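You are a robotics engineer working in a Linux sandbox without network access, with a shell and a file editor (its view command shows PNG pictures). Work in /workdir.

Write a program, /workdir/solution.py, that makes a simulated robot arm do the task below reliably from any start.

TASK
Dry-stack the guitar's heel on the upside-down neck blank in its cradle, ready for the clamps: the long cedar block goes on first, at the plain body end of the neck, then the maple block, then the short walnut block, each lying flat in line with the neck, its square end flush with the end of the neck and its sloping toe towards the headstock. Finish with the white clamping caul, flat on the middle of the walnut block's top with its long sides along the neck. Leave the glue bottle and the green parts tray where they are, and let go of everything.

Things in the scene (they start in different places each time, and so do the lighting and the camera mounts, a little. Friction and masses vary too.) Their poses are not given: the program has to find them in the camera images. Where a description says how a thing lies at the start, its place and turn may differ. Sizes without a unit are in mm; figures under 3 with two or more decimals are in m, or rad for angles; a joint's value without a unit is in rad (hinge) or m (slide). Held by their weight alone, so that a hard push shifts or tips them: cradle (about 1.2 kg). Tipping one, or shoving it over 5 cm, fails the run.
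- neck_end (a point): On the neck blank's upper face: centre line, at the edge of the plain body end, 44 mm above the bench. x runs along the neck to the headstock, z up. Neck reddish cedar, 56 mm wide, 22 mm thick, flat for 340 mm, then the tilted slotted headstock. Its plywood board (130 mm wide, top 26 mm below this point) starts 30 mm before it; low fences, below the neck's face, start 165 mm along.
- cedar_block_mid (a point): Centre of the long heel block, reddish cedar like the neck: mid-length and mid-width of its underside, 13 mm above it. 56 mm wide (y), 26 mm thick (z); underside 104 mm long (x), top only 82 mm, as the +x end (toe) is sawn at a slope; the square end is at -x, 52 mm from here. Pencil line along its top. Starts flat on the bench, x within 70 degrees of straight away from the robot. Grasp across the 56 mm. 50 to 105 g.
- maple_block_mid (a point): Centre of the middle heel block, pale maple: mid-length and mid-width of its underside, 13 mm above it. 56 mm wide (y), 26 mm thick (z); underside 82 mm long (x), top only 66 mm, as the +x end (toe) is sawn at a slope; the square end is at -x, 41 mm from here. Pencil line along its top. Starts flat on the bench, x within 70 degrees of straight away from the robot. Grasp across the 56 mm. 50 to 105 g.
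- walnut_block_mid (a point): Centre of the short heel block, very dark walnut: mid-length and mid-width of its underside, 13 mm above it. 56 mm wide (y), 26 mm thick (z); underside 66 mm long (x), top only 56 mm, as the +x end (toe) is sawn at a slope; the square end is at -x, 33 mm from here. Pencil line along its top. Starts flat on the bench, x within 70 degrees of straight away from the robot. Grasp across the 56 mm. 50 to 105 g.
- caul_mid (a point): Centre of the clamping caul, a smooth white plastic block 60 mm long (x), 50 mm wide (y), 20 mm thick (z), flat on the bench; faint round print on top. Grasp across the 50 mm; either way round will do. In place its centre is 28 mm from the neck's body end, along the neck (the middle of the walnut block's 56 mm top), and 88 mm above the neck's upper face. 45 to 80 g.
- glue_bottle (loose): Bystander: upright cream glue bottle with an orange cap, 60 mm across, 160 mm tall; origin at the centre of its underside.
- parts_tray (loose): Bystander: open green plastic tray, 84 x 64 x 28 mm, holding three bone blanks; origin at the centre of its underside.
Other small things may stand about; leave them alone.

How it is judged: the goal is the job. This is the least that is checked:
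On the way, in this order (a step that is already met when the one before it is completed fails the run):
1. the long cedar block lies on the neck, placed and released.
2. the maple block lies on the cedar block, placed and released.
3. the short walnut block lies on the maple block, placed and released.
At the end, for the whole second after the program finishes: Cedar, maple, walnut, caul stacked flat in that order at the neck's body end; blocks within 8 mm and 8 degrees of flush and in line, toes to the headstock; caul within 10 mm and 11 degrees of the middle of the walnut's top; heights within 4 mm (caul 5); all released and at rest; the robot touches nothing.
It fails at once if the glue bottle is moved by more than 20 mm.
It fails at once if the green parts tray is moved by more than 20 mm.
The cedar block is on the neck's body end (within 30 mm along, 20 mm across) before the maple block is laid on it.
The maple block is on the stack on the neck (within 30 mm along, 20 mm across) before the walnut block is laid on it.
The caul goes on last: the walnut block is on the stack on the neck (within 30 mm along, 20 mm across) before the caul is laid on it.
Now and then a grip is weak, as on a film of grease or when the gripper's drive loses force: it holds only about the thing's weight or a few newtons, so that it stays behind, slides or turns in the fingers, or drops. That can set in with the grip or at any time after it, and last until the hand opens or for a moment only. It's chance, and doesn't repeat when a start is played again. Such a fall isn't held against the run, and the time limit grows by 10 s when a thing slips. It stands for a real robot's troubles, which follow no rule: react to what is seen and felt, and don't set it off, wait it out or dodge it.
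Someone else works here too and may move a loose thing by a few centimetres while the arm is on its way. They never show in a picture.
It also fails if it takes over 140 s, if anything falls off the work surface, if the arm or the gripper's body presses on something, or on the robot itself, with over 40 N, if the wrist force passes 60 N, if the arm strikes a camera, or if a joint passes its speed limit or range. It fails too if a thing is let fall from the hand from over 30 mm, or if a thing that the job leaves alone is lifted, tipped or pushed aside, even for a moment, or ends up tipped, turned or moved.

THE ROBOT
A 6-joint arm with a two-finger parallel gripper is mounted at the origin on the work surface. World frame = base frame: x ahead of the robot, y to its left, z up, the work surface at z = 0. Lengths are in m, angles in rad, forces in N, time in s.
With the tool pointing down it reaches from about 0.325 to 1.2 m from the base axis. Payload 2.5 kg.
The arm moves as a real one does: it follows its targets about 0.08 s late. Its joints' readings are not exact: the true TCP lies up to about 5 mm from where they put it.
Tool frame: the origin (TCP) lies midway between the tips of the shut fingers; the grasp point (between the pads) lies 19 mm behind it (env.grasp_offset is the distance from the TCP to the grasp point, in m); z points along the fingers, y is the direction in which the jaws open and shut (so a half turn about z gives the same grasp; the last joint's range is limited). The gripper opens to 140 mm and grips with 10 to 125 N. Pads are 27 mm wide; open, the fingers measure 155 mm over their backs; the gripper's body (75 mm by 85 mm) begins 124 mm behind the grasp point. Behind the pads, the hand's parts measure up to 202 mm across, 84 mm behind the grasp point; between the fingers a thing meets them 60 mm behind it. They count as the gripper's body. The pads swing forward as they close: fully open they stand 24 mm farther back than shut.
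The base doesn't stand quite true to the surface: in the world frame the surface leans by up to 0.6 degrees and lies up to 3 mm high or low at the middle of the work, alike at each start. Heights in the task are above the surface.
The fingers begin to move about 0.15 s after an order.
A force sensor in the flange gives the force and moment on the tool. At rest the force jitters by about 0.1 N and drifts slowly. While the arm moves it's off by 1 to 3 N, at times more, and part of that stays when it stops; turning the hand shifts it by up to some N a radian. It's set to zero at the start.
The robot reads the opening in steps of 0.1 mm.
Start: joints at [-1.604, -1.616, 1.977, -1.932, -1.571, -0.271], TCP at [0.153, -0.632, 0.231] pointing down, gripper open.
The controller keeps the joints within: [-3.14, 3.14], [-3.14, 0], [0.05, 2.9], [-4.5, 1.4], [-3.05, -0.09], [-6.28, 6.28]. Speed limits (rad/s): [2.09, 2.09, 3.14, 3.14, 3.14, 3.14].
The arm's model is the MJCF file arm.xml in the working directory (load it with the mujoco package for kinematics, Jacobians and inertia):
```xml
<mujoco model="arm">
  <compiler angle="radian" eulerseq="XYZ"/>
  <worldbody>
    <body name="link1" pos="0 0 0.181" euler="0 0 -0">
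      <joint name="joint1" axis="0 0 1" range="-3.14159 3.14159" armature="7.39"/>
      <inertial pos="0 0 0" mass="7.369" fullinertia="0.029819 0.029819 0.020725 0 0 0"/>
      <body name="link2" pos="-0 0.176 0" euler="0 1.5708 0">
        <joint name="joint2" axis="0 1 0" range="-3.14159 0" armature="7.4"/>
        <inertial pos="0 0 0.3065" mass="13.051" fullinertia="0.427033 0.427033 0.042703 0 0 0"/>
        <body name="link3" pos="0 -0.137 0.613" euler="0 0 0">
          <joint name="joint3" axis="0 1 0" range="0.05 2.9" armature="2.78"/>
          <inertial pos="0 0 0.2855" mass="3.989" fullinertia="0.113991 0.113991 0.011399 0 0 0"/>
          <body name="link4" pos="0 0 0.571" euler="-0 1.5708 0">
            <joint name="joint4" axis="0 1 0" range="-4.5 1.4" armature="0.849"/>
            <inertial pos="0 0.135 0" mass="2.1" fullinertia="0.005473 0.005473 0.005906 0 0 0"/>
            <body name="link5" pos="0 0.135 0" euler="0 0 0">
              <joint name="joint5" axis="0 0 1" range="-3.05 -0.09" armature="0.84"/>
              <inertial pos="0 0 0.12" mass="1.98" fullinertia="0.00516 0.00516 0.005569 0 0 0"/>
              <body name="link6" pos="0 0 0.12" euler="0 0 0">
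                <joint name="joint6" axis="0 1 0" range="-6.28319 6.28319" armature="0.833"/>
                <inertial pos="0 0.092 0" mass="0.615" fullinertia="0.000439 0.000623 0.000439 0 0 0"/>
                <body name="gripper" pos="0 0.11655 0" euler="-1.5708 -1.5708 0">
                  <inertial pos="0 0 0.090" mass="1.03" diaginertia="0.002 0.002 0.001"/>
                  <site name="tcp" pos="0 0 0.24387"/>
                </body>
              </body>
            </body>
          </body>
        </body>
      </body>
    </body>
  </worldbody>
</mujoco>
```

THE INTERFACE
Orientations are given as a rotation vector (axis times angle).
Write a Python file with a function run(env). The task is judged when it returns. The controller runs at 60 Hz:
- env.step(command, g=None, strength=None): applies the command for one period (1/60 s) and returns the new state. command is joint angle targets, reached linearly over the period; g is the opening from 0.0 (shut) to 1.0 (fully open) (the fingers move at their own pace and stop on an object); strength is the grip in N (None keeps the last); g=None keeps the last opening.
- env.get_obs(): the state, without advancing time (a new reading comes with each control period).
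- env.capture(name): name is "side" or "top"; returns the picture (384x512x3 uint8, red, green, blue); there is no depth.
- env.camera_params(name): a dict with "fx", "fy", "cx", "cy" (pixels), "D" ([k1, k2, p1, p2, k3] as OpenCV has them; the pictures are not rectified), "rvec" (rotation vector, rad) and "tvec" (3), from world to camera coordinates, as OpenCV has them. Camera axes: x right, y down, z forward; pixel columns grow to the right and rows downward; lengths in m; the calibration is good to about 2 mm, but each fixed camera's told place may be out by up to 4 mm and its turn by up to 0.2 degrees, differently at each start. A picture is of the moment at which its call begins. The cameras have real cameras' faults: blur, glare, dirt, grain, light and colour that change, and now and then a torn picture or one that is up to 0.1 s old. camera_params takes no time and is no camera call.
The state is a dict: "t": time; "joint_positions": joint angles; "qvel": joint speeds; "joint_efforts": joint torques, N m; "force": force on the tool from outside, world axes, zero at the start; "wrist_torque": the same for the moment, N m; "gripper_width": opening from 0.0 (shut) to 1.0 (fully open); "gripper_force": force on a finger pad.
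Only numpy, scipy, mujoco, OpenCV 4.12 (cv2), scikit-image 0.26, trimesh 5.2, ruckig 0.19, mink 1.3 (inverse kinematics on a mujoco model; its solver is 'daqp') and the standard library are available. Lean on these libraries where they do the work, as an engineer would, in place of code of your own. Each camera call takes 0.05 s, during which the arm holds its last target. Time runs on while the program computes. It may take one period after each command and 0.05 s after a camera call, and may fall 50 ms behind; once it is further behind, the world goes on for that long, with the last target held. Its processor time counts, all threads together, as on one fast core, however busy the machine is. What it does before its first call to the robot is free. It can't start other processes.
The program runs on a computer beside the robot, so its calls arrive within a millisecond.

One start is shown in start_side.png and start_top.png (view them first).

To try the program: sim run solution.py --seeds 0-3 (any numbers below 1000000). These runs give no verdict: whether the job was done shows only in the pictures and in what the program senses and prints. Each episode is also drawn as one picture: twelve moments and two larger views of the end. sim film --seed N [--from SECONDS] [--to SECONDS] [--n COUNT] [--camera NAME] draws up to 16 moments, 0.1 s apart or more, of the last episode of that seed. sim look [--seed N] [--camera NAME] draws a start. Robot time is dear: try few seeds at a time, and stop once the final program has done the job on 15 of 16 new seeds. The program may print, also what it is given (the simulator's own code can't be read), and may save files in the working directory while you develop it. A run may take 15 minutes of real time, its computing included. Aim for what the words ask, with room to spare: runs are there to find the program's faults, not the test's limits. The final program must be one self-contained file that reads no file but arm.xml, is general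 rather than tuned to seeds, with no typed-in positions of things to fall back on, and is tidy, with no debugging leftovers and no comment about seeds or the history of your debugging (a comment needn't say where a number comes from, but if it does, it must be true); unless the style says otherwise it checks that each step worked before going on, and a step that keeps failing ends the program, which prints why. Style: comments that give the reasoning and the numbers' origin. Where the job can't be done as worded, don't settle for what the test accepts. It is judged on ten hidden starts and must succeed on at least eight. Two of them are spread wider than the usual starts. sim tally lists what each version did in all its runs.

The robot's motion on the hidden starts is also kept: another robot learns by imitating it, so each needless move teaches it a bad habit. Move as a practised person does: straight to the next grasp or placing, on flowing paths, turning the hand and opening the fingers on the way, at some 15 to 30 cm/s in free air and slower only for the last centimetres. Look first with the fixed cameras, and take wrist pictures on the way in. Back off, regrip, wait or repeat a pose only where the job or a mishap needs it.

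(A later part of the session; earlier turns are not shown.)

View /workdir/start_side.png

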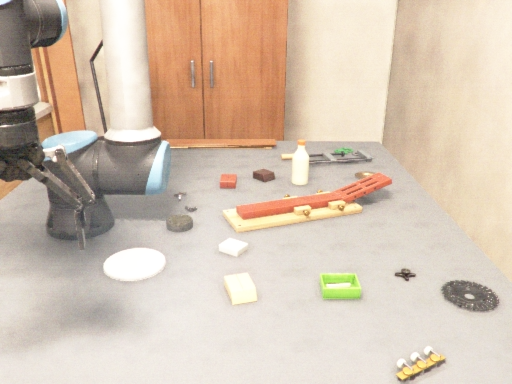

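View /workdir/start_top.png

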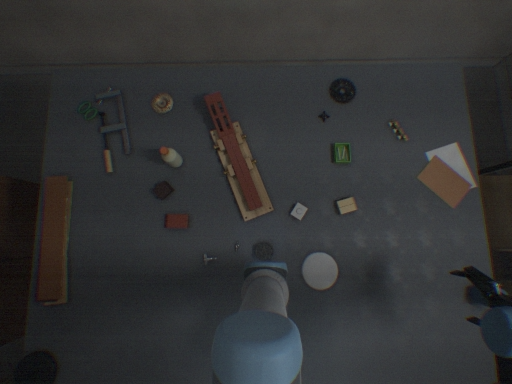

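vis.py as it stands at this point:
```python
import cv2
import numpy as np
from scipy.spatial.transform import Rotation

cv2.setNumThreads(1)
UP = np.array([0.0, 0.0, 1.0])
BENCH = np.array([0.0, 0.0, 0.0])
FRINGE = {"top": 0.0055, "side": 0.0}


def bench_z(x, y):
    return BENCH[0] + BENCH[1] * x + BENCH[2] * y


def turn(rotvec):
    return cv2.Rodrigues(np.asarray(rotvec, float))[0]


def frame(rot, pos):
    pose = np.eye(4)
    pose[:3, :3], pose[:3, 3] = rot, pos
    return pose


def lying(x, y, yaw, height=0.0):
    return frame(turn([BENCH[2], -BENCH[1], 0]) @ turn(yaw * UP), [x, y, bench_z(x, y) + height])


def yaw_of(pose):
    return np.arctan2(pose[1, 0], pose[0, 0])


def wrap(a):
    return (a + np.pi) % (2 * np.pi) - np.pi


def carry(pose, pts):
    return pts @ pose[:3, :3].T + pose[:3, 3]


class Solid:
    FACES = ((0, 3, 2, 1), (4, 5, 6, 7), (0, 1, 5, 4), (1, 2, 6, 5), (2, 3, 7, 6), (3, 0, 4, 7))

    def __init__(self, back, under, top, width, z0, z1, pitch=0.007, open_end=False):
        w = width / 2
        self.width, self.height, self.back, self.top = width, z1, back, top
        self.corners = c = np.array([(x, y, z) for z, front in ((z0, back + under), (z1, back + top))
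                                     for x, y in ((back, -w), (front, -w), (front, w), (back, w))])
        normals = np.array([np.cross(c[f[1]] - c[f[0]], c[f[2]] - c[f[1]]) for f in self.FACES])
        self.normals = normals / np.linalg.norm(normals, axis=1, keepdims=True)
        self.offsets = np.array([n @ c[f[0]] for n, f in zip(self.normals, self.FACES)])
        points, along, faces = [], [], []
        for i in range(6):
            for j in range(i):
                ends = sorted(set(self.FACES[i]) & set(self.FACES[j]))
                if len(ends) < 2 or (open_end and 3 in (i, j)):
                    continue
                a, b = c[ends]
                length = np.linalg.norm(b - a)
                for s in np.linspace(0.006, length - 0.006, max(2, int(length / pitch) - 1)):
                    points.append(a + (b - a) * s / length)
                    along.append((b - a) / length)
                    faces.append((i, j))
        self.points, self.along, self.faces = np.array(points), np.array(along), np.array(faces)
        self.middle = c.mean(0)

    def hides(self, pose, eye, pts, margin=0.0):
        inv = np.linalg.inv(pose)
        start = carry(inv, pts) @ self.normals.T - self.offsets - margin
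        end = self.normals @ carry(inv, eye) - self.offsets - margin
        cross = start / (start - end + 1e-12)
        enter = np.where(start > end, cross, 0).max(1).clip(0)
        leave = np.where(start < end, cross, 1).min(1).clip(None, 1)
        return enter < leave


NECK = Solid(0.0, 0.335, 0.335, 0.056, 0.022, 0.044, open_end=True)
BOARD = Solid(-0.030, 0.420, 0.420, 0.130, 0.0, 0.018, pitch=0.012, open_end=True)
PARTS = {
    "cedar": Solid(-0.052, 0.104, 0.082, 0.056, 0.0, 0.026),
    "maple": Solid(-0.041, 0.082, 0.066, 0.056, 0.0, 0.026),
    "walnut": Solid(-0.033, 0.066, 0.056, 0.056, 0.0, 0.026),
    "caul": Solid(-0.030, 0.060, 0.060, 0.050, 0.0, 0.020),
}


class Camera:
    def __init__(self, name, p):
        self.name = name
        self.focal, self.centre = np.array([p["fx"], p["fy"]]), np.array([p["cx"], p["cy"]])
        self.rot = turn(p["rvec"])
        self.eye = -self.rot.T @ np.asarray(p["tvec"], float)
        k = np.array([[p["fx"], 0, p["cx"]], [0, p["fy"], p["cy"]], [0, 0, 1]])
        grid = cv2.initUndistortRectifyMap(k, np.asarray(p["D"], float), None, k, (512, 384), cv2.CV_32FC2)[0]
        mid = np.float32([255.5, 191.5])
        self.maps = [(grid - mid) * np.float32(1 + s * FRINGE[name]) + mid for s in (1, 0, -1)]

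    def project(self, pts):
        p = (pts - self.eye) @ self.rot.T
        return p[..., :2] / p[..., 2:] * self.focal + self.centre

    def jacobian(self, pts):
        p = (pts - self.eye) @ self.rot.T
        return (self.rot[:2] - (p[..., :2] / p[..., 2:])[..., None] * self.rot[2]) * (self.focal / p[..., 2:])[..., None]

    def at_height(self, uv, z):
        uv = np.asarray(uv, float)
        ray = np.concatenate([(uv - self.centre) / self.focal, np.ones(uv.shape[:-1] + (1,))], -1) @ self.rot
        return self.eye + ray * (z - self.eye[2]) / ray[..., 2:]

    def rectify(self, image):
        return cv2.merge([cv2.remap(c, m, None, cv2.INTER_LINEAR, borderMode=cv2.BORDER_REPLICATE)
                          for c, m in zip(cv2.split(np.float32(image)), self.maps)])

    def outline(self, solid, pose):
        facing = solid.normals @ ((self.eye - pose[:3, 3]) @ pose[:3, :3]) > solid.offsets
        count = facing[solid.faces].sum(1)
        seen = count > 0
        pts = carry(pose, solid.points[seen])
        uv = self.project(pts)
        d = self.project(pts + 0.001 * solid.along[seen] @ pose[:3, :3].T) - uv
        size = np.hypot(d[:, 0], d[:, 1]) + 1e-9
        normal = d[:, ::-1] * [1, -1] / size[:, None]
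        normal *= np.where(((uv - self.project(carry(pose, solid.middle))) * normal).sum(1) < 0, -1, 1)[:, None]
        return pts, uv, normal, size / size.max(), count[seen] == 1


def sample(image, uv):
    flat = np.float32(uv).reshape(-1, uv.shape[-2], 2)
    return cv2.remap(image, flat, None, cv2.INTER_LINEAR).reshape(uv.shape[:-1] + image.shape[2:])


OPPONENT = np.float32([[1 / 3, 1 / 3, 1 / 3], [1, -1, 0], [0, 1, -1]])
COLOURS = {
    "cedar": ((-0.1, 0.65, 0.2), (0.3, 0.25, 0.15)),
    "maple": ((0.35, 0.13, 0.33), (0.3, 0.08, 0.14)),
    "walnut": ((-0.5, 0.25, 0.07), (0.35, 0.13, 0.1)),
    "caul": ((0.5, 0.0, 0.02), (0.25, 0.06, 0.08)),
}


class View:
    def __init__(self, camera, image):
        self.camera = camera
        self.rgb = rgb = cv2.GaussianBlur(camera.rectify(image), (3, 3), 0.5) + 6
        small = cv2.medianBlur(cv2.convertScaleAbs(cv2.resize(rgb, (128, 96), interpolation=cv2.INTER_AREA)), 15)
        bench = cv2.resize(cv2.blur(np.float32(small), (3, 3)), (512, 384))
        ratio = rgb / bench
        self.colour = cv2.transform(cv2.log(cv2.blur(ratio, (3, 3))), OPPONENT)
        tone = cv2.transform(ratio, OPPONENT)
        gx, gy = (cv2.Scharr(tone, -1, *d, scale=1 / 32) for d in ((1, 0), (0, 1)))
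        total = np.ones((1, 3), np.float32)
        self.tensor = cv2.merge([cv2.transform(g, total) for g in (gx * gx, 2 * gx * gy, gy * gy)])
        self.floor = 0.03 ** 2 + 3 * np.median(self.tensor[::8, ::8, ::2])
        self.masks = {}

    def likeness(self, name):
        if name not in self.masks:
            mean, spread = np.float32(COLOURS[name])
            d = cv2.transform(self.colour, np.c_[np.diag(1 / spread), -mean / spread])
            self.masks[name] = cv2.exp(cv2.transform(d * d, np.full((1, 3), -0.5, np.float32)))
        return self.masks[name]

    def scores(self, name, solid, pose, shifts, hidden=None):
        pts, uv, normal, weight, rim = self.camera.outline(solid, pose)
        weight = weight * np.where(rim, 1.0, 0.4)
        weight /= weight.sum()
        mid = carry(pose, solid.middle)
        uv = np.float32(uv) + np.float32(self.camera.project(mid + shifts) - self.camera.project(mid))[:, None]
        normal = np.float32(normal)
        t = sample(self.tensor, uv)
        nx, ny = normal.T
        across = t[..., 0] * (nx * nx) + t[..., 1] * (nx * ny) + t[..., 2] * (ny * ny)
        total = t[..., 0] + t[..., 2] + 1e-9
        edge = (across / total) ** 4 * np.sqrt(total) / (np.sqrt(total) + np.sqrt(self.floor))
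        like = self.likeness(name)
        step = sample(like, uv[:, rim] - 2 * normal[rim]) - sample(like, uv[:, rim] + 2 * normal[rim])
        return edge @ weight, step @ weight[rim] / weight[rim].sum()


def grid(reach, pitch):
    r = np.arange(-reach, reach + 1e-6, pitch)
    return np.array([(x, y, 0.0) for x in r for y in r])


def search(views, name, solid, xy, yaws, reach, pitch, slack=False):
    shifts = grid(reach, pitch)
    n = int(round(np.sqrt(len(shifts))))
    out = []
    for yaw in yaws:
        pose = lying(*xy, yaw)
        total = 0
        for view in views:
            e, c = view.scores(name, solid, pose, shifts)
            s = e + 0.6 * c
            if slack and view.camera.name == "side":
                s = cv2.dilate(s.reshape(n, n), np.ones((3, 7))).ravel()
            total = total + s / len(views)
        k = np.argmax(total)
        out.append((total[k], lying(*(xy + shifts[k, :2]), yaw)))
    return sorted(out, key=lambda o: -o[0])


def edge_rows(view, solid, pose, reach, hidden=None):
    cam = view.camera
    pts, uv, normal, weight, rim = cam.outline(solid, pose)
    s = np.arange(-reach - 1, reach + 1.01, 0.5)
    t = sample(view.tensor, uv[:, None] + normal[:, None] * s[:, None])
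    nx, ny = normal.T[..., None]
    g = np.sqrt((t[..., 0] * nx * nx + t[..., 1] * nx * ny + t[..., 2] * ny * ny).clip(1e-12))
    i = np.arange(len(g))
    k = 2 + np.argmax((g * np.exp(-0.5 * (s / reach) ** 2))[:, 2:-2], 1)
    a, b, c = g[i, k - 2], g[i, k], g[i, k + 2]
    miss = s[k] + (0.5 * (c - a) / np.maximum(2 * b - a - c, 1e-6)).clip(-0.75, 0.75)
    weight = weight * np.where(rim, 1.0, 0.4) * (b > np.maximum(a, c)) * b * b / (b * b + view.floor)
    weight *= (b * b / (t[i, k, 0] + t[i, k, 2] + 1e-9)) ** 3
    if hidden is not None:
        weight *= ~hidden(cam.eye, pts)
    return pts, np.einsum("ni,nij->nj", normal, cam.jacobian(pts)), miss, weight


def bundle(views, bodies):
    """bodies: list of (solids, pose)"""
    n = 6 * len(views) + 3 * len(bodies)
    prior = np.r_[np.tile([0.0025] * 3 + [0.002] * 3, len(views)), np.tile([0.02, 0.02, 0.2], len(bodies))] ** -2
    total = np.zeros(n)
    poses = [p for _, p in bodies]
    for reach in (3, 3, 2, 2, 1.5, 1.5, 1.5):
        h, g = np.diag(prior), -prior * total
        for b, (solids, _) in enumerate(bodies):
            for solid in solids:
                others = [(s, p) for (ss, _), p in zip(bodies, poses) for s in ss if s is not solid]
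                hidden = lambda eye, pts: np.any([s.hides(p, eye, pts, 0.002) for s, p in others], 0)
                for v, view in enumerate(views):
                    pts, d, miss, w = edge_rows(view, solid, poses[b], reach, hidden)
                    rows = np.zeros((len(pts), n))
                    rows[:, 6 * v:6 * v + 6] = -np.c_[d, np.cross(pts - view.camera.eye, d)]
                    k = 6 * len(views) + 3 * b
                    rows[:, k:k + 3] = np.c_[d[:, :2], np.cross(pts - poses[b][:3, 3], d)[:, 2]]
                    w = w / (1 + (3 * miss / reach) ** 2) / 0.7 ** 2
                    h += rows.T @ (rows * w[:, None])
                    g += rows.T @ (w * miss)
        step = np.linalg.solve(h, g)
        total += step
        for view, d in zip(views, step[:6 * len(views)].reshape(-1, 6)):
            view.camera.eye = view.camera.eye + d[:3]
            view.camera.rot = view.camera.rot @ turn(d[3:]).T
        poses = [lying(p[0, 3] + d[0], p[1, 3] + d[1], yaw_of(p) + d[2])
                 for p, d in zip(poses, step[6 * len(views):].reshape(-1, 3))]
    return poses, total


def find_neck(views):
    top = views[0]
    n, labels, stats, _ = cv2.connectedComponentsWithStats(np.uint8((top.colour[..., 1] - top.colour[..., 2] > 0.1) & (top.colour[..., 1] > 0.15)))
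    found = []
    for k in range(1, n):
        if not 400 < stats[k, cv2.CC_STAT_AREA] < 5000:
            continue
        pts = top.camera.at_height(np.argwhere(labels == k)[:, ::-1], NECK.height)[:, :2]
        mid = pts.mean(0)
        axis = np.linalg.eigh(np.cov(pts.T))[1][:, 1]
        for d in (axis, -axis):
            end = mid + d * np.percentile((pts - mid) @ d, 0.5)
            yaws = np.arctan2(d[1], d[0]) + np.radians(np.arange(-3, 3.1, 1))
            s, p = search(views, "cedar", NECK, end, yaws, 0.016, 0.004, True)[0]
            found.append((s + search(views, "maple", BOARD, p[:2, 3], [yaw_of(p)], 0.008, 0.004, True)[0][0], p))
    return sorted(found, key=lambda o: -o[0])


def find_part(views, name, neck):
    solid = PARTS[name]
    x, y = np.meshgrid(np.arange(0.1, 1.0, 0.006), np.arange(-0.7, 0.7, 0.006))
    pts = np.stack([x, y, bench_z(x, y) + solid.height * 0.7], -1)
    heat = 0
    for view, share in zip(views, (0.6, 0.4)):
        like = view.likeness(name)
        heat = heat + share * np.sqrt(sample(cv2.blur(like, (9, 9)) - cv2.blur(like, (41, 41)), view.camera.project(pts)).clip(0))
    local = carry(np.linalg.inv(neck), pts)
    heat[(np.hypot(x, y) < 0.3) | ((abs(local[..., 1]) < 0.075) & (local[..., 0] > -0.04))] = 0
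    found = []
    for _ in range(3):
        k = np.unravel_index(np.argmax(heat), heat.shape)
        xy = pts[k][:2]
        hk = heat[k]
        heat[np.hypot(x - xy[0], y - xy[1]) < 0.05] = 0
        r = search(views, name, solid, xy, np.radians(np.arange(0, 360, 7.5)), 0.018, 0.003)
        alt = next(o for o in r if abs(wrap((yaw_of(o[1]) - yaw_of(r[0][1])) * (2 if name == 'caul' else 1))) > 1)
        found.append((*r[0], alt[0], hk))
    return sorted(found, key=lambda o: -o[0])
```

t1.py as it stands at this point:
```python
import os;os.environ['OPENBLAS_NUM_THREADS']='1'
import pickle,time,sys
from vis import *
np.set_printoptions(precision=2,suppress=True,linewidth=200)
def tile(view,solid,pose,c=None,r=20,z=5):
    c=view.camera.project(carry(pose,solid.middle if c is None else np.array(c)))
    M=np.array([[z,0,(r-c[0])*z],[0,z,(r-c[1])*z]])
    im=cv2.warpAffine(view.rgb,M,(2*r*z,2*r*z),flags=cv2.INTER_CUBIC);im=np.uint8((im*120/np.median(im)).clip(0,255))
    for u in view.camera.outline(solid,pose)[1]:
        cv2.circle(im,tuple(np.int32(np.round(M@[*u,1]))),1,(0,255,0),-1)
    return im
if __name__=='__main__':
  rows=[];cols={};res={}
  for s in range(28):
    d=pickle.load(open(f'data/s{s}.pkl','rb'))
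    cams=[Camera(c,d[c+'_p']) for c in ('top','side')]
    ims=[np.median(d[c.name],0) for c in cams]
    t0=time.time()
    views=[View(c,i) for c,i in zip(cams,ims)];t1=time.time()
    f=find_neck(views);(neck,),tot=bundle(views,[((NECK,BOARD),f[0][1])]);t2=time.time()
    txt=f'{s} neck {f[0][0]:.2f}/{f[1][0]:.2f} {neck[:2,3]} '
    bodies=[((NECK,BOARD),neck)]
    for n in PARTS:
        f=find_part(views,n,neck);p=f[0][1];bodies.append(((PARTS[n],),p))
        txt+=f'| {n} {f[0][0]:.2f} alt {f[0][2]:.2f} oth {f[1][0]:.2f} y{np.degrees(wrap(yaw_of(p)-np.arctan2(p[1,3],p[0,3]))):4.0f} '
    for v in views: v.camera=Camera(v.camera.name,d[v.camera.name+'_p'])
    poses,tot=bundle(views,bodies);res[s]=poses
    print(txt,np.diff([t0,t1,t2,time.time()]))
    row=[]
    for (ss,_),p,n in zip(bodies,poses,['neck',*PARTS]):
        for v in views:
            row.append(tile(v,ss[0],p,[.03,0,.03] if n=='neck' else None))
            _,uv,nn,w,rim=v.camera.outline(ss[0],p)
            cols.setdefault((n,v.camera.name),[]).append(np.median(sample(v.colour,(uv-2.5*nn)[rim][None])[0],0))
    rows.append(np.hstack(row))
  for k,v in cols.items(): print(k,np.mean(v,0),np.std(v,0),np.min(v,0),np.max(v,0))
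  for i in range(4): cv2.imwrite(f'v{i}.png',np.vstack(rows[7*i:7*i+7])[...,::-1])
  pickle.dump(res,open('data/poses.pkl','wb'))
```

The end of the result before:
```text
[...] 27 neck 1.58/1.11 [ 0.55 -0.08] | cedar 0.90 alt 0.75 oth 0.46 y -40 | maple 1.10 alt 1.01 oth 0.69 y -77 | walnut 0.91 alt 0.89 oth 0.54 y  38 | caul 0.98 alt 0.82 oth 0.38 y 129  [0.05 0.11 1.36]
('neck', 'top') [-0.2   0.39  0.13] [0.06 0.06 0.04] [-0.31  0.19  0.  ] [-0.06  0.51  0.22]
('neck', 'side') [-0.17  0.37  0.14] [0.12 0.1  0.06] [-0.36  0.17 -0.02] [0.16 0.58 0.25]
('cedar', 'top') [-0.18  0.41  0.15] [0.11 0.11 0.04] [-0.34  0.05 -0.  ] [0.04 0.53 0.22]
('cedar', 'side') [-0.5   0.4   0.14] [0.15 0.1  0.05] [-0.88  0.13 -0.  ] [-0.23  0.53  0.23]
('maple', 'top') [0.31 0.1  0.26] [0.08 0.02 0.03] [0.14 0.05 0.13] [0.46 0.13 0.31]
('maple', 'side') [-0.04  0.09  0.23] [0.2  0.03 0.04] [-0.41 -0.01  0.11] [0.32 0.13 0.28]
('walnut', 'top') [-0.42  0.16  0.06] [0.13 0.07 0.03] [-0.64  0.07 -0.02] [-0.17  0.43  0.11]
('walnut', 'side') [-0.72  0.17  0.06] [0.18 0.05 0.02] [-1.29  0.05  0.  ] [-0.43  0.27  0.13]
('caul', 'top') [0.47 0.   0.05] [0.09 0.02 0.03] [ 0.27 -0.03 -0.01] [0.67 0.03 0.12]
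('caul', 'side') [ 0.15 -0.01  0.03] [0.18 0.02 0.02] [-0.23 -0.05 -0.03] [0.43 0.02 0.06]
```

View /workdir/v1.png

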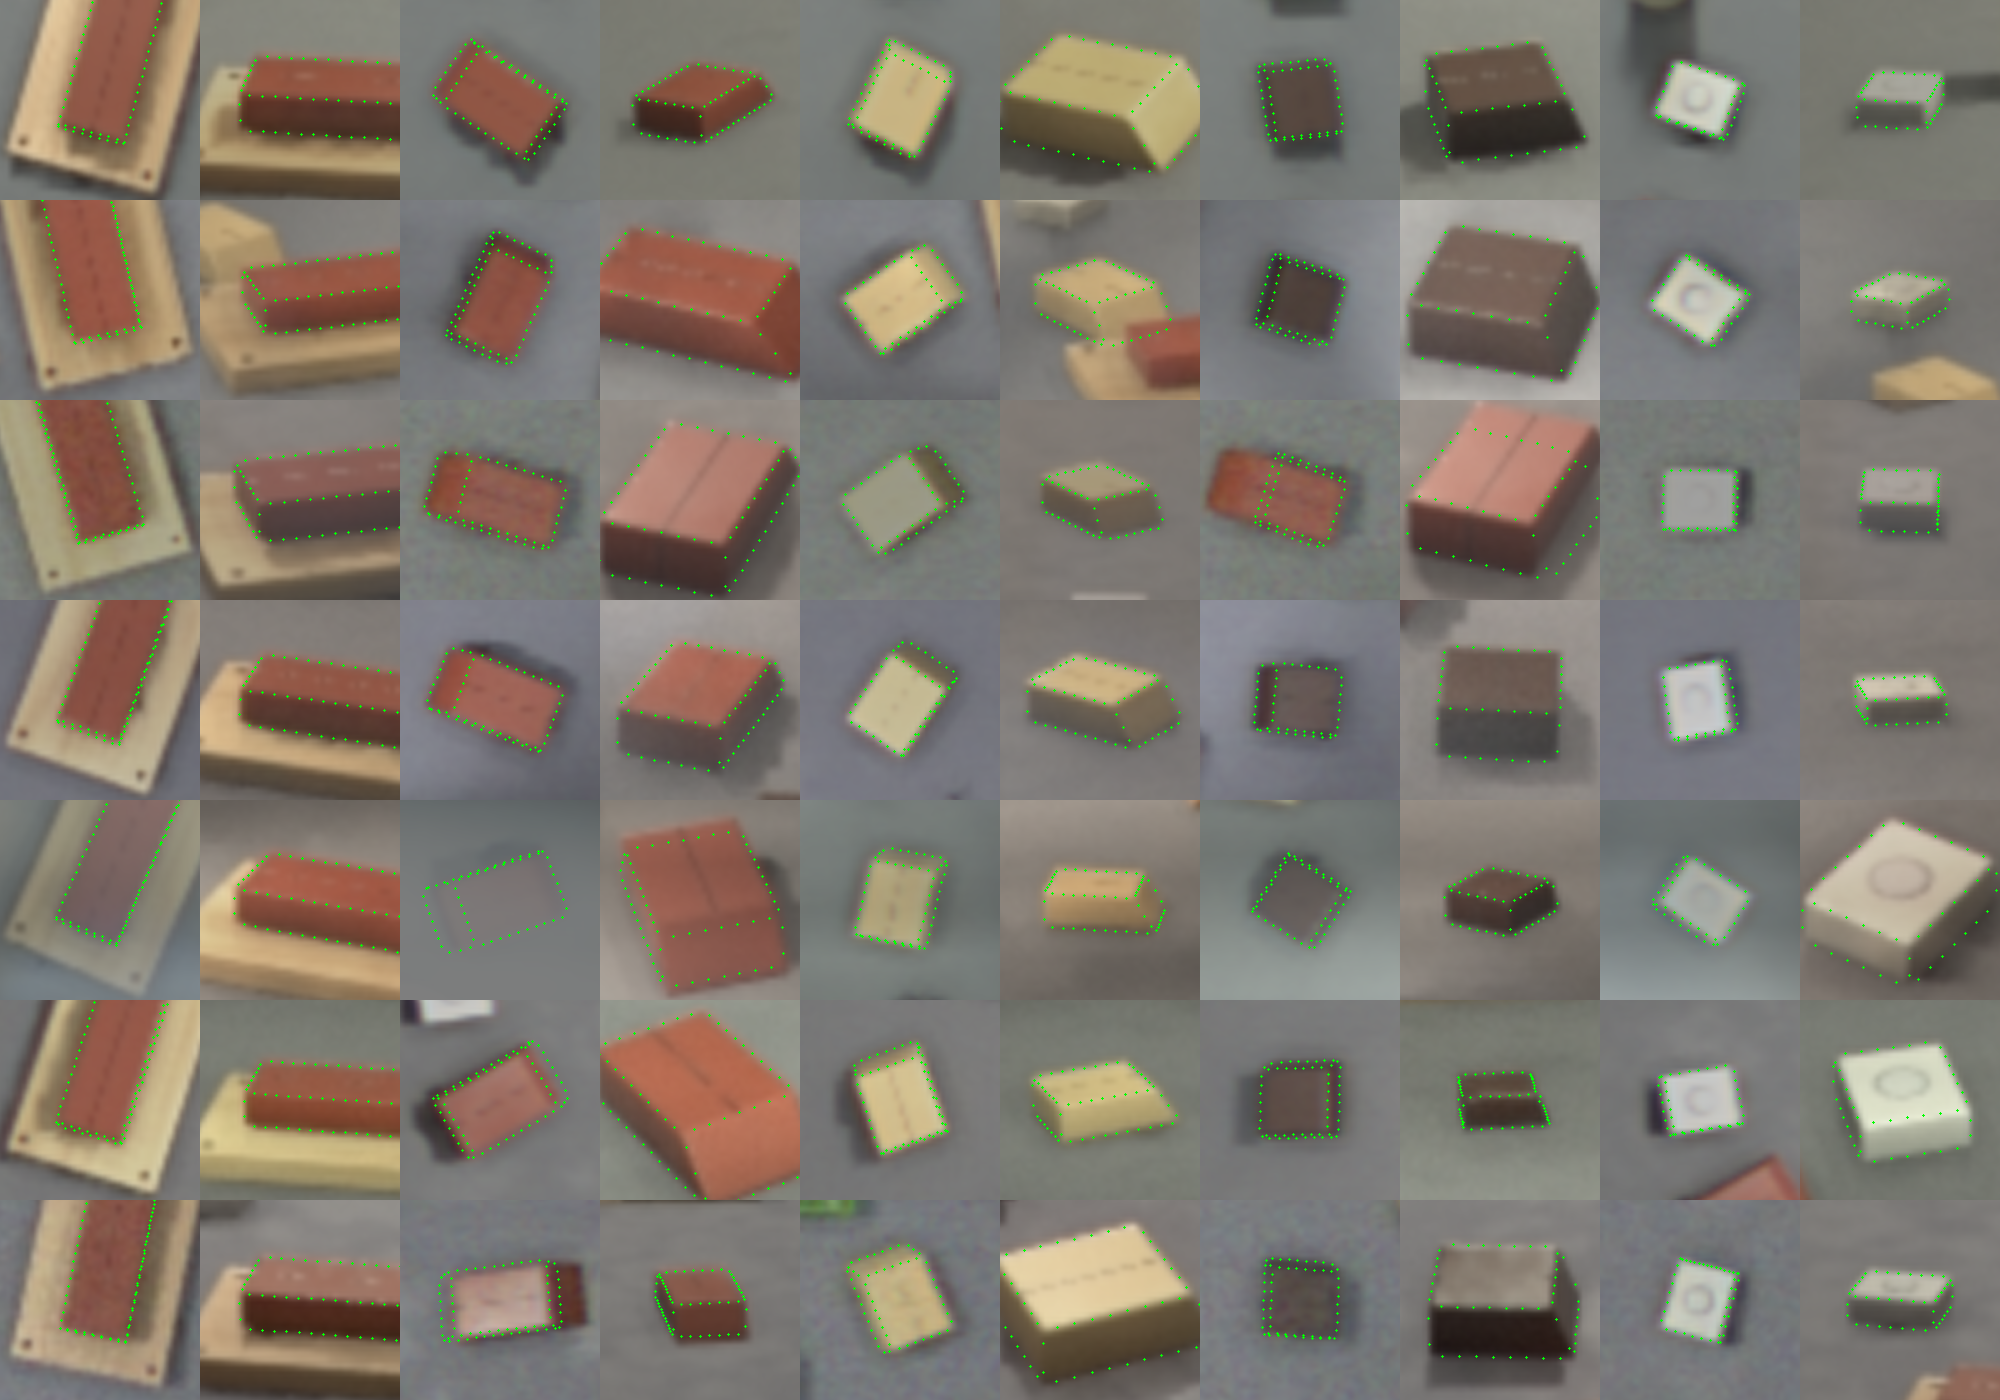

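```bash
cd /workdir; python - <<'E'
s=open('vis.py').read()
a=s.index('def edge_rows');b=s.index('def find_neck')
s=s[:a]+'''
def nudged(pose, twist):
    return frame(turn(twist[3:]) @ pose[:3, :3], pose[:3, 3] + twist[:3])


PROBE = np.array([0.0004] * 3 + [0.008] * 3)
PROBE_TURNS = np.array([np.eye(3)] * 4 + [turn(a) for a in np.diag(PROBE[3:])])
PROBE_SHIFTS = np.r_[np.zeros((1, 3)), np.diag(PROBE[:3]), np.zeros((3, 3))]
FLAT = np.eye(6)[:, [0, 1, 5]]
SHARP = {"top": 1.1, "side": 1.1}


class Patch:
    def __init__(self, view, solid, pose, covers=(), margin=5):
        self.camera, self.solid = view.camera, solid
        uv = view.camera.project(carry(pose, solid.corners))
        self.lo = lo = np.clip(np.int32(uv.min(0)) - margin - 1, 0, (508, 380))
        hi = np.clip(np.int32(uv.max(0)) + margin + 3, lo + 4, (512, 384))
        self.rgb = view.rgb[lo[1]:hi[1], lo[0]:hi[0]]
        self.shape = self.rgb.shape[:2]
        use = self.hull(uv, margin)
        for pts in covers:
            use &= ~self.hull(view.camera.project(pts), 1)
        body = self.hull(uv, 0)
        self.seen = (use & body).sum() / max(body.sum(), 1)
        self.use = np.float32(use).ravel()
        v, u = np.indices(self.shape, np.float32).reshape(2, -1)
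        self.pixels = np.stack([u, v, np.ones_like(u)])
        self.noise = (0.04 * self.rgb.mean()) ** 2 * 3 + view.grain

    def hull(self, uv, grow):
        mask = np.zeros(self.shape, np.uint8)
        poly = cv2.convexHull(np.int32((uv - self.lo) * 16))
        cv2.fillConvexPoly(mask, poly, 1, shift=4)
        if grow:
            cv2.polylines(mask, [poly], True, 1, 2 * grow, shift=4)
        return mask > 0

    def cover(self, pose, count):
        solid = self.solid
        facing = solid.normals @ ((self.camera.eye - pose[:3, 3]) @ pose[:3, :3]) > solid.offsets
        pts = solid.corners @ (PROBE_TURNS[:count] @ pose[:3, :3]).transpose(0, 2, 1)
        uv = self.camera.project(pts + (pose[:3, 3] + PROBE_SHIFTS[:count])[:, None]) - self.lo
        quads = uv[:, np.array(solid.FACES)[facing]]
        d = np.roll(quads, -1, 2) - quads
        n = d[..., ::-1] * [1, -1] * (SHARP[self.camera.name] / (np.linalg.norm(d, axis=-1, keepdims=True) + 1e-9))
        lines = np.float32(np.concatenate([n, -(n * quads).sum(-1, keepdims=True)], -1))
        t = np.tanh(lines.reshape(-1, 3) @ self.pixels).reshape(*lines.shape[:3], -1)
        return np.maximum(t[:, :, 0] + t[:, :, 2], 0) * np.maximum(t[:, :, 1] + t[:, :, 3], 0) / 4

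    def compare(self, pose):
        cover = self.cover(pose, 7)
        rgb = self.rgb.reshape(-1, 3)
        rest = (1 - cover[0].sum(0)).clip(0, 1)
        w = (rest ** 30 * self.use + 1e-7).reshape(*self.shape, 1)
        smooth = cv2.GaussianBlur(np.concatenate([self.rgb * w, w], 2), (13, 13), 1.5).reshape(-1, 4)
        behind = smooth[:, :3] / smooth[:, 3:]
        own = rgb - rest[:, None] * behind
        w = self.use
        for _ in range(2):
            a = cover[0] * w
            paint = np.linalg.solve(a @ cover[0].T + 0.05 * np.eye(len(a), dtype=np.float32), a @ own + 0.05 * rgb.mean(0))
            paint = paint.clip(0.25 * paint[np.argmax(a.sum(1))], 261)
            miss = own - cover[0].T @ paint
            e = np.einsum("ij,ij->i", miss, miss) / self.noise
            w = self.use / np.sqrt(1 + e)
        d = cover[1:] - cover[0]
        jac = d.transpose(0, 2, 1) @ paint - d.sum(1)[..., None] * behind
        jw = (jac * (w / self.noise)[:, None]).reshape(6, -1)
        return (2 * self.use @ (np.sqrt(1 + e) - 1), jw @ jac.reshape(6, -1).T / np.outer(PROBE, PROBE),
                jw @ miss.ravel() / PROBE)


def refine(patches, pose, basis=FLAT, rounds=8):
    damp = np.diag([0.005 ** -2] * 3 + [0.1 ** -2] * 3)
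    for _ in range(rounds):
        cost, h, g = map(sum, zip(*(p.compare(pose) for p in patches)))
        step = 1.4 * basis @ np.linalg.solve(basis.T @ (h + damp) @ basis, basis.T @ g)
        pose = nudged(pose, step)
        if np.abs(step / PROBE).max() < 0.25:
            break
    return cost, pose


def bundle(views, bodies, rounds=8):
    n = 6 * len(views) + 3 * len(bodies)
    prior = np.r_[np.tile([0.0025] * 3 + [0.002] * 3, len(views)), np.tile([0.02, 0.02, 0.2], len(bodies))] ** -2
    total = np.zeros(n)
    poses = [p for _, p in bodies]
    patches = [[Patch(v, s, p, in_front(v.camera, s, p, bodies)) for v in views] for s, p in bodies]
    for _ in range(rounds):
        h, g = np.diag(prior), -prior * total
        for b, pose in enumerate(poses):
            for v, patch in enumerate(patches[b]):
                _, hp, gp = patch.compare(pose)
                basis = np.zeros((6, n))
                basis[:, 6 * v:6 * v + 6] = -np.eye(6)
                basis[:3, 6 * v + 3:6 * v + 6] = -np.cross(np.eye(3), pose[:3, 3] - patch.camera.eye).T
                k = 6 * len(views) + 3 * b
                basis[:, k:k + 3] = FLAT
                h += basis.T @ hp @ basis / 20
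                g += basis.T @ gp / 20
        step = np.linalg.solve(h, g) * 1.3
        total += step
        for view, d in zip(views, step[:6 * len(views)].reshape(-1, 6)):
            view.camera.eye = view.camera.eye + d[:3]
            view.camera.rot = view.camera.rot @ turn(d[3:]).T
        poses = [lying(p[0, 3] + d[0], p[1, 3] + d[1], yaw_of(p) + d[2])
                 for p, d in zip(poses, step[6 * len(views):].reshape(-1, 3))]
    return poses, total


def in_front(camera, solid, pose, bodies):
    return [carry(p, s.corners) for s, p in bodies if s is not solid and s.hides(p, camera.eye, carry(pose, solid.points), -0.002).any()]


'''+s[b:]
s=s.replace("        self.masks = {}\n","        self.masks = {}\n        self.grain = 4 * np.median(((rgb[::8, 2::8] - rgb[::8, ::8]) ** 2).sum(-1))\n")
a=s.index('COLOURS = ');b=s.index('class View')
s=s[:a]+'''COLOURS = {
    "cedar": ((-0.25, 0.5, 0.17), (0.4, 0.17, 0.11)),
    "maple": ((0.25, 0.11, 0.29), (0.35, 0.07, 0.11)),
    "walnut": ((-0.6, 0.18, 0.06), (0.4, 0.09, 0.08)),
    "caul": ((0.5, 0.0, 0.04), (0.25, 0.06, 0.08)),
}


'''+s[b:]
a=s.index('        alt = next')
s=s[:a]+'''        found.append(r)
    found.sort(key=lambda r: -r[0][0])
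    r = found[0]
    patches = [Patch(v, solid, r[0][1], in_front(v.camera, solid, r[0][1], [(NECK, neck), (BOARD, neck)]), 6) for v in views]
    out = []
    for k in range(2 if name == "caul" else 4):
        s, p = next(o for o in r if abs(wrap(yaw_of(o[1]) - yaw_of(r[0][1]) - k * np.pi / 2)) < 0.2)
        out.append((*refine(patches, p, rounds=12), s))
    return sorted(out, key=lambda o: o[0]), r[0][0], found[1][0][0]
'''
open('vis.py','w').write(s)
s=open('t1.py').read()
a=s.index("    f=find_neck");b=s.index("    for v in views: v.camera")
s=s[:a]+'''    f=find_neck(views);(neck,),tot=bundle(views,[(NECK,f[0][1])]);t2=time.time()
    txt=f'{s} neck {f[0][0]:.2f}/{f[1][0]:.2f} '
    bodies=[(NECK,neck)]
    for n in PARTS:
        f,s0,s1=find_part(views,n,neck);p=f[0][1];bodies.append((PARTS[n],p))
        txt+=f'| {n} {s0:.2f}/{s1:.2f} c{f[1][0]/f[0][0]:.2f} e{f[0][2]-max(o[2] for o in f[1:]):5.2f} y{np.degrees(yaw_of(p)):4.0f}/{np.degrees(yaw_of(f[1][1])):4.0f} '
'''+s[b:]
s=s.replace('ss[0]','ss').replace('res[s]=poses','res[s]=(poses,tot)')
open('t1.py','w').write(s)
E
python t1.py
```

```text
0 neck 1.81/1.26 | cedar 0.94/0.70 c1.87 e 0.16 y  23/-156 | maple 1.06/0.59 c1.12 e-0.18 y 102/ -78 | walnut 0.85/0.45 c1.07 e-0.04 y 124/  37 | caul 0.48/0.46 c1.14 e-0.06 y   2/ -89  [0.08 0.21 1.98]
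1 neck 1.89/1.20 | cedar 1.05/0.79 c2.28 e 0.18 y -17/  71 | maple 1.09/0.68 c1.09 e 0.22 y  15/-164 | walnut 1.10/0.52 c1.32 e 0.01 y -34/  56 | caul 1.02/0.48 c1.95 e 0.15 y 157/-112  [0.05 0.14 1.59]
2 neck 1.75/1.15 | cedar 0.79/0.58 c1.77 e 0.07 y -49/ 131 | maple 1.01/0.78 c1.26 e 0.26 y -26/ 155 | walnut 0.81/0.49 c1.29 e 0.15 y -13/  76 | caul 1.01/0.47 c2.46 e 0.21 y  97/ 179  [0.05 0.14 1.76]
3 neck 1.66/1.18 | cedar 1.10/0.66 c1.64 e 0.23 y -40/ 138 | maple 1.01/0.76 c1.33 e 0.09 y   3/  97 | walnut 1.04/0.55 c1.76 e 0.11 y  51/ 139 | caul 0.95/0.44 c2.22 e 0.18 y 138/-127  [0.05 0.12 1.7 ]
4 neck 1.84/1.15 | cedar 1.02/0.84 c1.45 e 0.15 y -39/ 135 | maple 0.93/0.61 c1.03 e 0.15 y -14/ 166 | walnut 0.96/0.44 c1.44 e 0.11 y -40/  51 | caul 0.92/0.35 c1.59 e 0.21 y 165/ -97  [0.05 0.24 1.57]
5 neck 1.81/1.29 | cedar 1.00/0.80 c2.77 e 0.22 y -47/  45 | maple 0.86/0.53 c1.29 e 0.02 y -52/ 128 | walnut 0.89/0.48 c1.13 e 0.08 y  35/ 124 | caul 0.90/0.41 c2.24 e 0.20 y 102/-167  [0.04 0.13 1.66]
6 neck 1.62/1.07 | cedar 1.05/0.82 c1.71 e 0.16 y  -6/ 174 | maple 0.95/0.62 c1.29 e 0.17 y  29/-150 | walnut 0.85/0.75 c1.30 e 0.10 y  22/ 111 | caul 0.96/0.40 c1.85 e 0.16 y 113/-156  [0.05 0.14 1.56]
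7 neck 1.77/1.20 | cedar 1.14/0.65 c2.14 e 0.15 y  59/-122 | maple 1.15/0.66 c1.76 e 0.22 y -26/ 152 | walnut 1.04/0.56 c1.53 e 0.06 y   7/  97 | caul 1.00/0.44 c2.76 e 0.17 y-107/ -12  [0.04 0.13 1.51]
8 neck 1.90/1.25 | cedar 1.04/0.83 c2.02 e 0.27 y -24/ 155 | maple 1.04/0.49 c1.11 e 0.06 y -53/ 128 | walnut 1.09/0.34 c1.63 e 0.16 y -16/  73 | caul 0.84/0.38 c2.18 e 0.11 y-122/ -36  [0.04 0.17 1.61]
9 neck 1.61/1.16 | cedar 0.83/0.62 c2.24 e 0.14 y  72/-107 | maple 0.69/0.49 c1.31 e 0.10 y -54/ 126 | walnut 0.48/0.45 c1.04 e-0.12 y  35/ 124 | caul 0.82/0.33 c2.22 e 0.19 y  88/ 179  [0.05 0.27 1.64]
10 neck 1.85/1.24 | cedar 0.93/0.65 c1.77 e 0.17 y  70/-110 | maple 0.99/0.63 c1.18 e 0.10 y -32/ 148 | walnut 0.91/0.53 c1.66 e 0.09 y  86/  -3 | caul 0.99/0.41 c2.02 e 0.18 y  12/ 103  [0.05 0.14 1.6 ]
11 neck 1.45/0.99 | cedar 0.59/0.48 c1.14 e 0.11 y -72/ 108 | maple 0.94/0.44 c1.03 e 0.14 y  -8/ 171 | walnut 0.81/0.44 c1.19 e 0.03 y  60/ 147 | caul 0.87/0.29 c2.73 e 0.18 y-125/ -46  [0.05 0.12 1.76]
12 neck 2.02/1.27 | cedar 1.02/1.00 c1.12 e 0.18 y -60/ 120 | maple 1.16/0.71 c1.10 e 0.17 y  20/-159 | walnut 1.08/0.44 c1.20 e 0.06 y   3/  97 | caul 1.18/0.41 c2.67 e 0.24 y -81/   7  [0.05 0.15 1.86]
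13 neck 1.61/1.11 | cedar 0.77/0.56 c1.23 e-0.05 y -81/  98 | maple 1.01/0.74 c1.45 e 0.22 y  20/-159 | walnut 0.74/0.53 c1.72 e 0.06 y  -5/  82 | caul 0.97/0.46 c2.06 e 0.19 y -15/  76  [0.04 0.14 1.87]
14 neck 1.75/1.14 | cedar 1.03/0.83 c1.64 e 0.20 y  24/-156 | maple 0.96/0.55 c1.27 e 0.21 y -55/ 126 | walnut 0.92/0.64 c1.22 e 0.04 y -25/  64 | caul 0.95/0.36 c1.64 e 0.07 y  22/ 109  [0.05 0.3  1.9 ]
15 neck 1.77/1.05 | cedar 1.09/0.84 c1.53 e 0.19 y  -5/ 174 | maple 1.08/0.91 c1.44 e 0.21 y  62/-118 | walnut 0.86/0.55 c1.34 e 0.00 y  81/ 171 | caul 1.05/0.42 c2.20 e 0.12 y -91/   7  [0.05 0.29 1.52]
16 neck 1.97/1.17 | cedar 0.94/0.71 c3.77 e 0.24 y  29/-153 | maple 1.11/0.54 c1.13 e 0.15 y  35/-146 | walnut 1.11/0.81 c1.25 e 0.06 y  77/-103 | caul 1.07/0.40 c2.58 e 0.24 y  86/ 177  [0.04 0.15 1.56]
17 neck 1.75/1.20 | cedar 0.97/0.70 c2.15 e 0.17 y  24/  93 | maple 0.92/0.68 c1.20 e 0.12 y  18/-162 | walnut 0.94/0.47 c1.73 e 0.01 y -57/  33 | caul 0.97/0.49 c1.83 e 0.27 y-173/ -83  [0.05 0.17 1.64]
18 neck 1.58/1.14 | cedar 0.94/0.69 c3.15 e 0.14 y  -4/ 176 | maple 0.62/0.48 c1.14 e-0.07 y  31/ -49 | walnut 1.01/0.61 c1.63 e 0.11 y -97/  83 | caul 0.81/0.44 c1.51 e 0.14 y 150/-121  [0.05 0.13 1.68]
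19 neck 2.04/1.29 | cedar 1.03/0.73 c1.14 e 0.18 y -20/  79 | maple 1.02/0.80 c1.12 e 0.20 y  -2/ 178 | walnut 0.90/0.72 c1.14 e 0.09 y   4/  93 | caul 0.98/0.42 c1.66 e 0.14 y 174/ -97  [0.05 0.18 1.56]
20 neck 1.92/1.30 | cedar 0.90/0.89 c2.20 e 0.23 y  67/-112 | maple 1.06/0.60 c1.12 e-0.14 y 124/ -55 | walnut 1.03/0.62 c1.18 e 0.01 y  32/ 122 | caul 1.02/0.45 c2.19 e 0.14 y 149/-115  [0.04 0.09 1.58]
21 neck 1.69/1.10 | cedar 0.95/0.85 c1.93 e 0.23 y -79/  99 | maple 1.05/0.45 c1.95 e 0.20 y  36/ 122 | walnut 0.96/0.45 c1.05 e 0.01 y  26/ 117 | caul 0.98/0.43 c1.99 e 0.17 y  88/ 174  [0.03 0.12 1.43]
22 neck 1.66/1.11 | cedar 1.09/0.53 c1.71 e 0.17 y  54/-127 | maple 1.06/0.68 c1.01 e 0.18 y -73/ 107 | walnut 1.00/0.49 c1.41 e 0.07 y  63/ 152 | caul 0.98/0.40 c1.97 e 0.11 y-127/ -39  [0.04 0.12 1.66]
23 neck 1.86/1.19 | cedar 1.14/0.79 c1.68 e 0.21 y -52/ 128 | maple 0.99/0.59 c1.14 e 0.15 y -26/  64 | walnut 0.90/0.50 c1.60 e 0.15 y -29/  61 | caul 1.04/0.41 c1.72 e 0.18 y 144/-124  [0.04 0.15 1.79]
24 neck 1.83/1.23 | cedar 0.86/0.54 c1.27 e 0.07 y -62/ 118 | maple 1.01/0.56 c1.27 e 0.12 y -33/ 148 | walnut 0.78/0.69 c1.16 e-0.00 y  10/ 100 | caul 1.03/0.50 c1.76 e 0.19 y-130/ -40  [0.06 0.14 1.56]
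25 neck 1.68/1.13 | cedar 1.06/0.57 c2.00 e 0.15 y  35/-147 | maple 1.12/0.52 c1.65 e 0.12 y  65/-115 | walnut 0.88/0.47 c1.16 e 0.07 y  15/ 104 | caul 0.88/0.44 c1.65 e 0.14 y 103/-163  [0.05 0.11 1.38]
26 neck 1.73/1.26 | cedar 0.93/0.85 c1.49 e 0.26 y -67/ 113 | maple 0.91/0.77 c1.23 e 0.17 y  -8/  83 | walnut 0.94/0.41 c1.43 e-0.02 y -61/  29 | caul 0.87/0.32 c2.24 e 0.08 y-124/ -42  [0.04 0.23 1.73]
27 neck 1.80/1.19 | cedar 0.91/0.88 c1.46 e 0.24 y -65/ 115 | maple 1.16/0.93 c1.05 e-0.10 y 140/ -37 | walnut 0.96/0.36 c1.48 e 0.06 y  -1/  89 | caul 1.03/0.40 c1.99 e 0.18 y 140/-121  [0.03 0.12 1.69]
('neck', 'top') [-0.2   0.39  0.13] [0.06 0.06 0.04] [-0.31  0.19  0.  ] [-0.06  0.52  0.22]
('neck', 'side') [-0.17  0.37  0.14] [0.12 0.1  0.06] [-0.37  0.17 -0.02] [0.17 0.56 0.25]
('cedar', 'top') [-0.18  0.41  0.15] [0.13 0.1  0.04] [-0.37  0.05  0.  ] [0.16 0.53 0.21]
('cedar', 'side') [-0.5   0.4   0.13] [0.15 0.1  0.05] [-0.87  0.12 -0.  ] [-0.22  0.52  0.22]
('maple', 'top') [0.3  0.1  0.26] [0.08 0.01 0.03] [0.09 0.07 0.13] [0.46 0.13 0.31]
('maple', 'side') [-0.04  0.09  0.23] [0.19 0.03 0.04] [-0.41 -0.    0.1 ] [0.32 0.13 0.27]
('walnut', 'top') [-0.43  0.15  0.06] [0.11 0.04 0.03] [-0.65  0.07 -0.02] [-0.2   0.21  0.1 ]
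('walnut', 'side') [-0.72  0.16  0.06] [0.18 0.06 0.03] [-1.27  0.04 -0.01] [-0.43  0.27  0.13]
('caul', 'top') [0.46 0.   0.05] [0.09 0.02 0.03] [ 0.27 -0.03 -0.01] [0.68 0.03 0.12]
('caul', 'side') [ 0.16 -0.01  0.03] [0.18 0.02 0.02] [-0.23 -0.05 -0.03] [0.44 0.02 0.06]
```

View /workdir/v0.png

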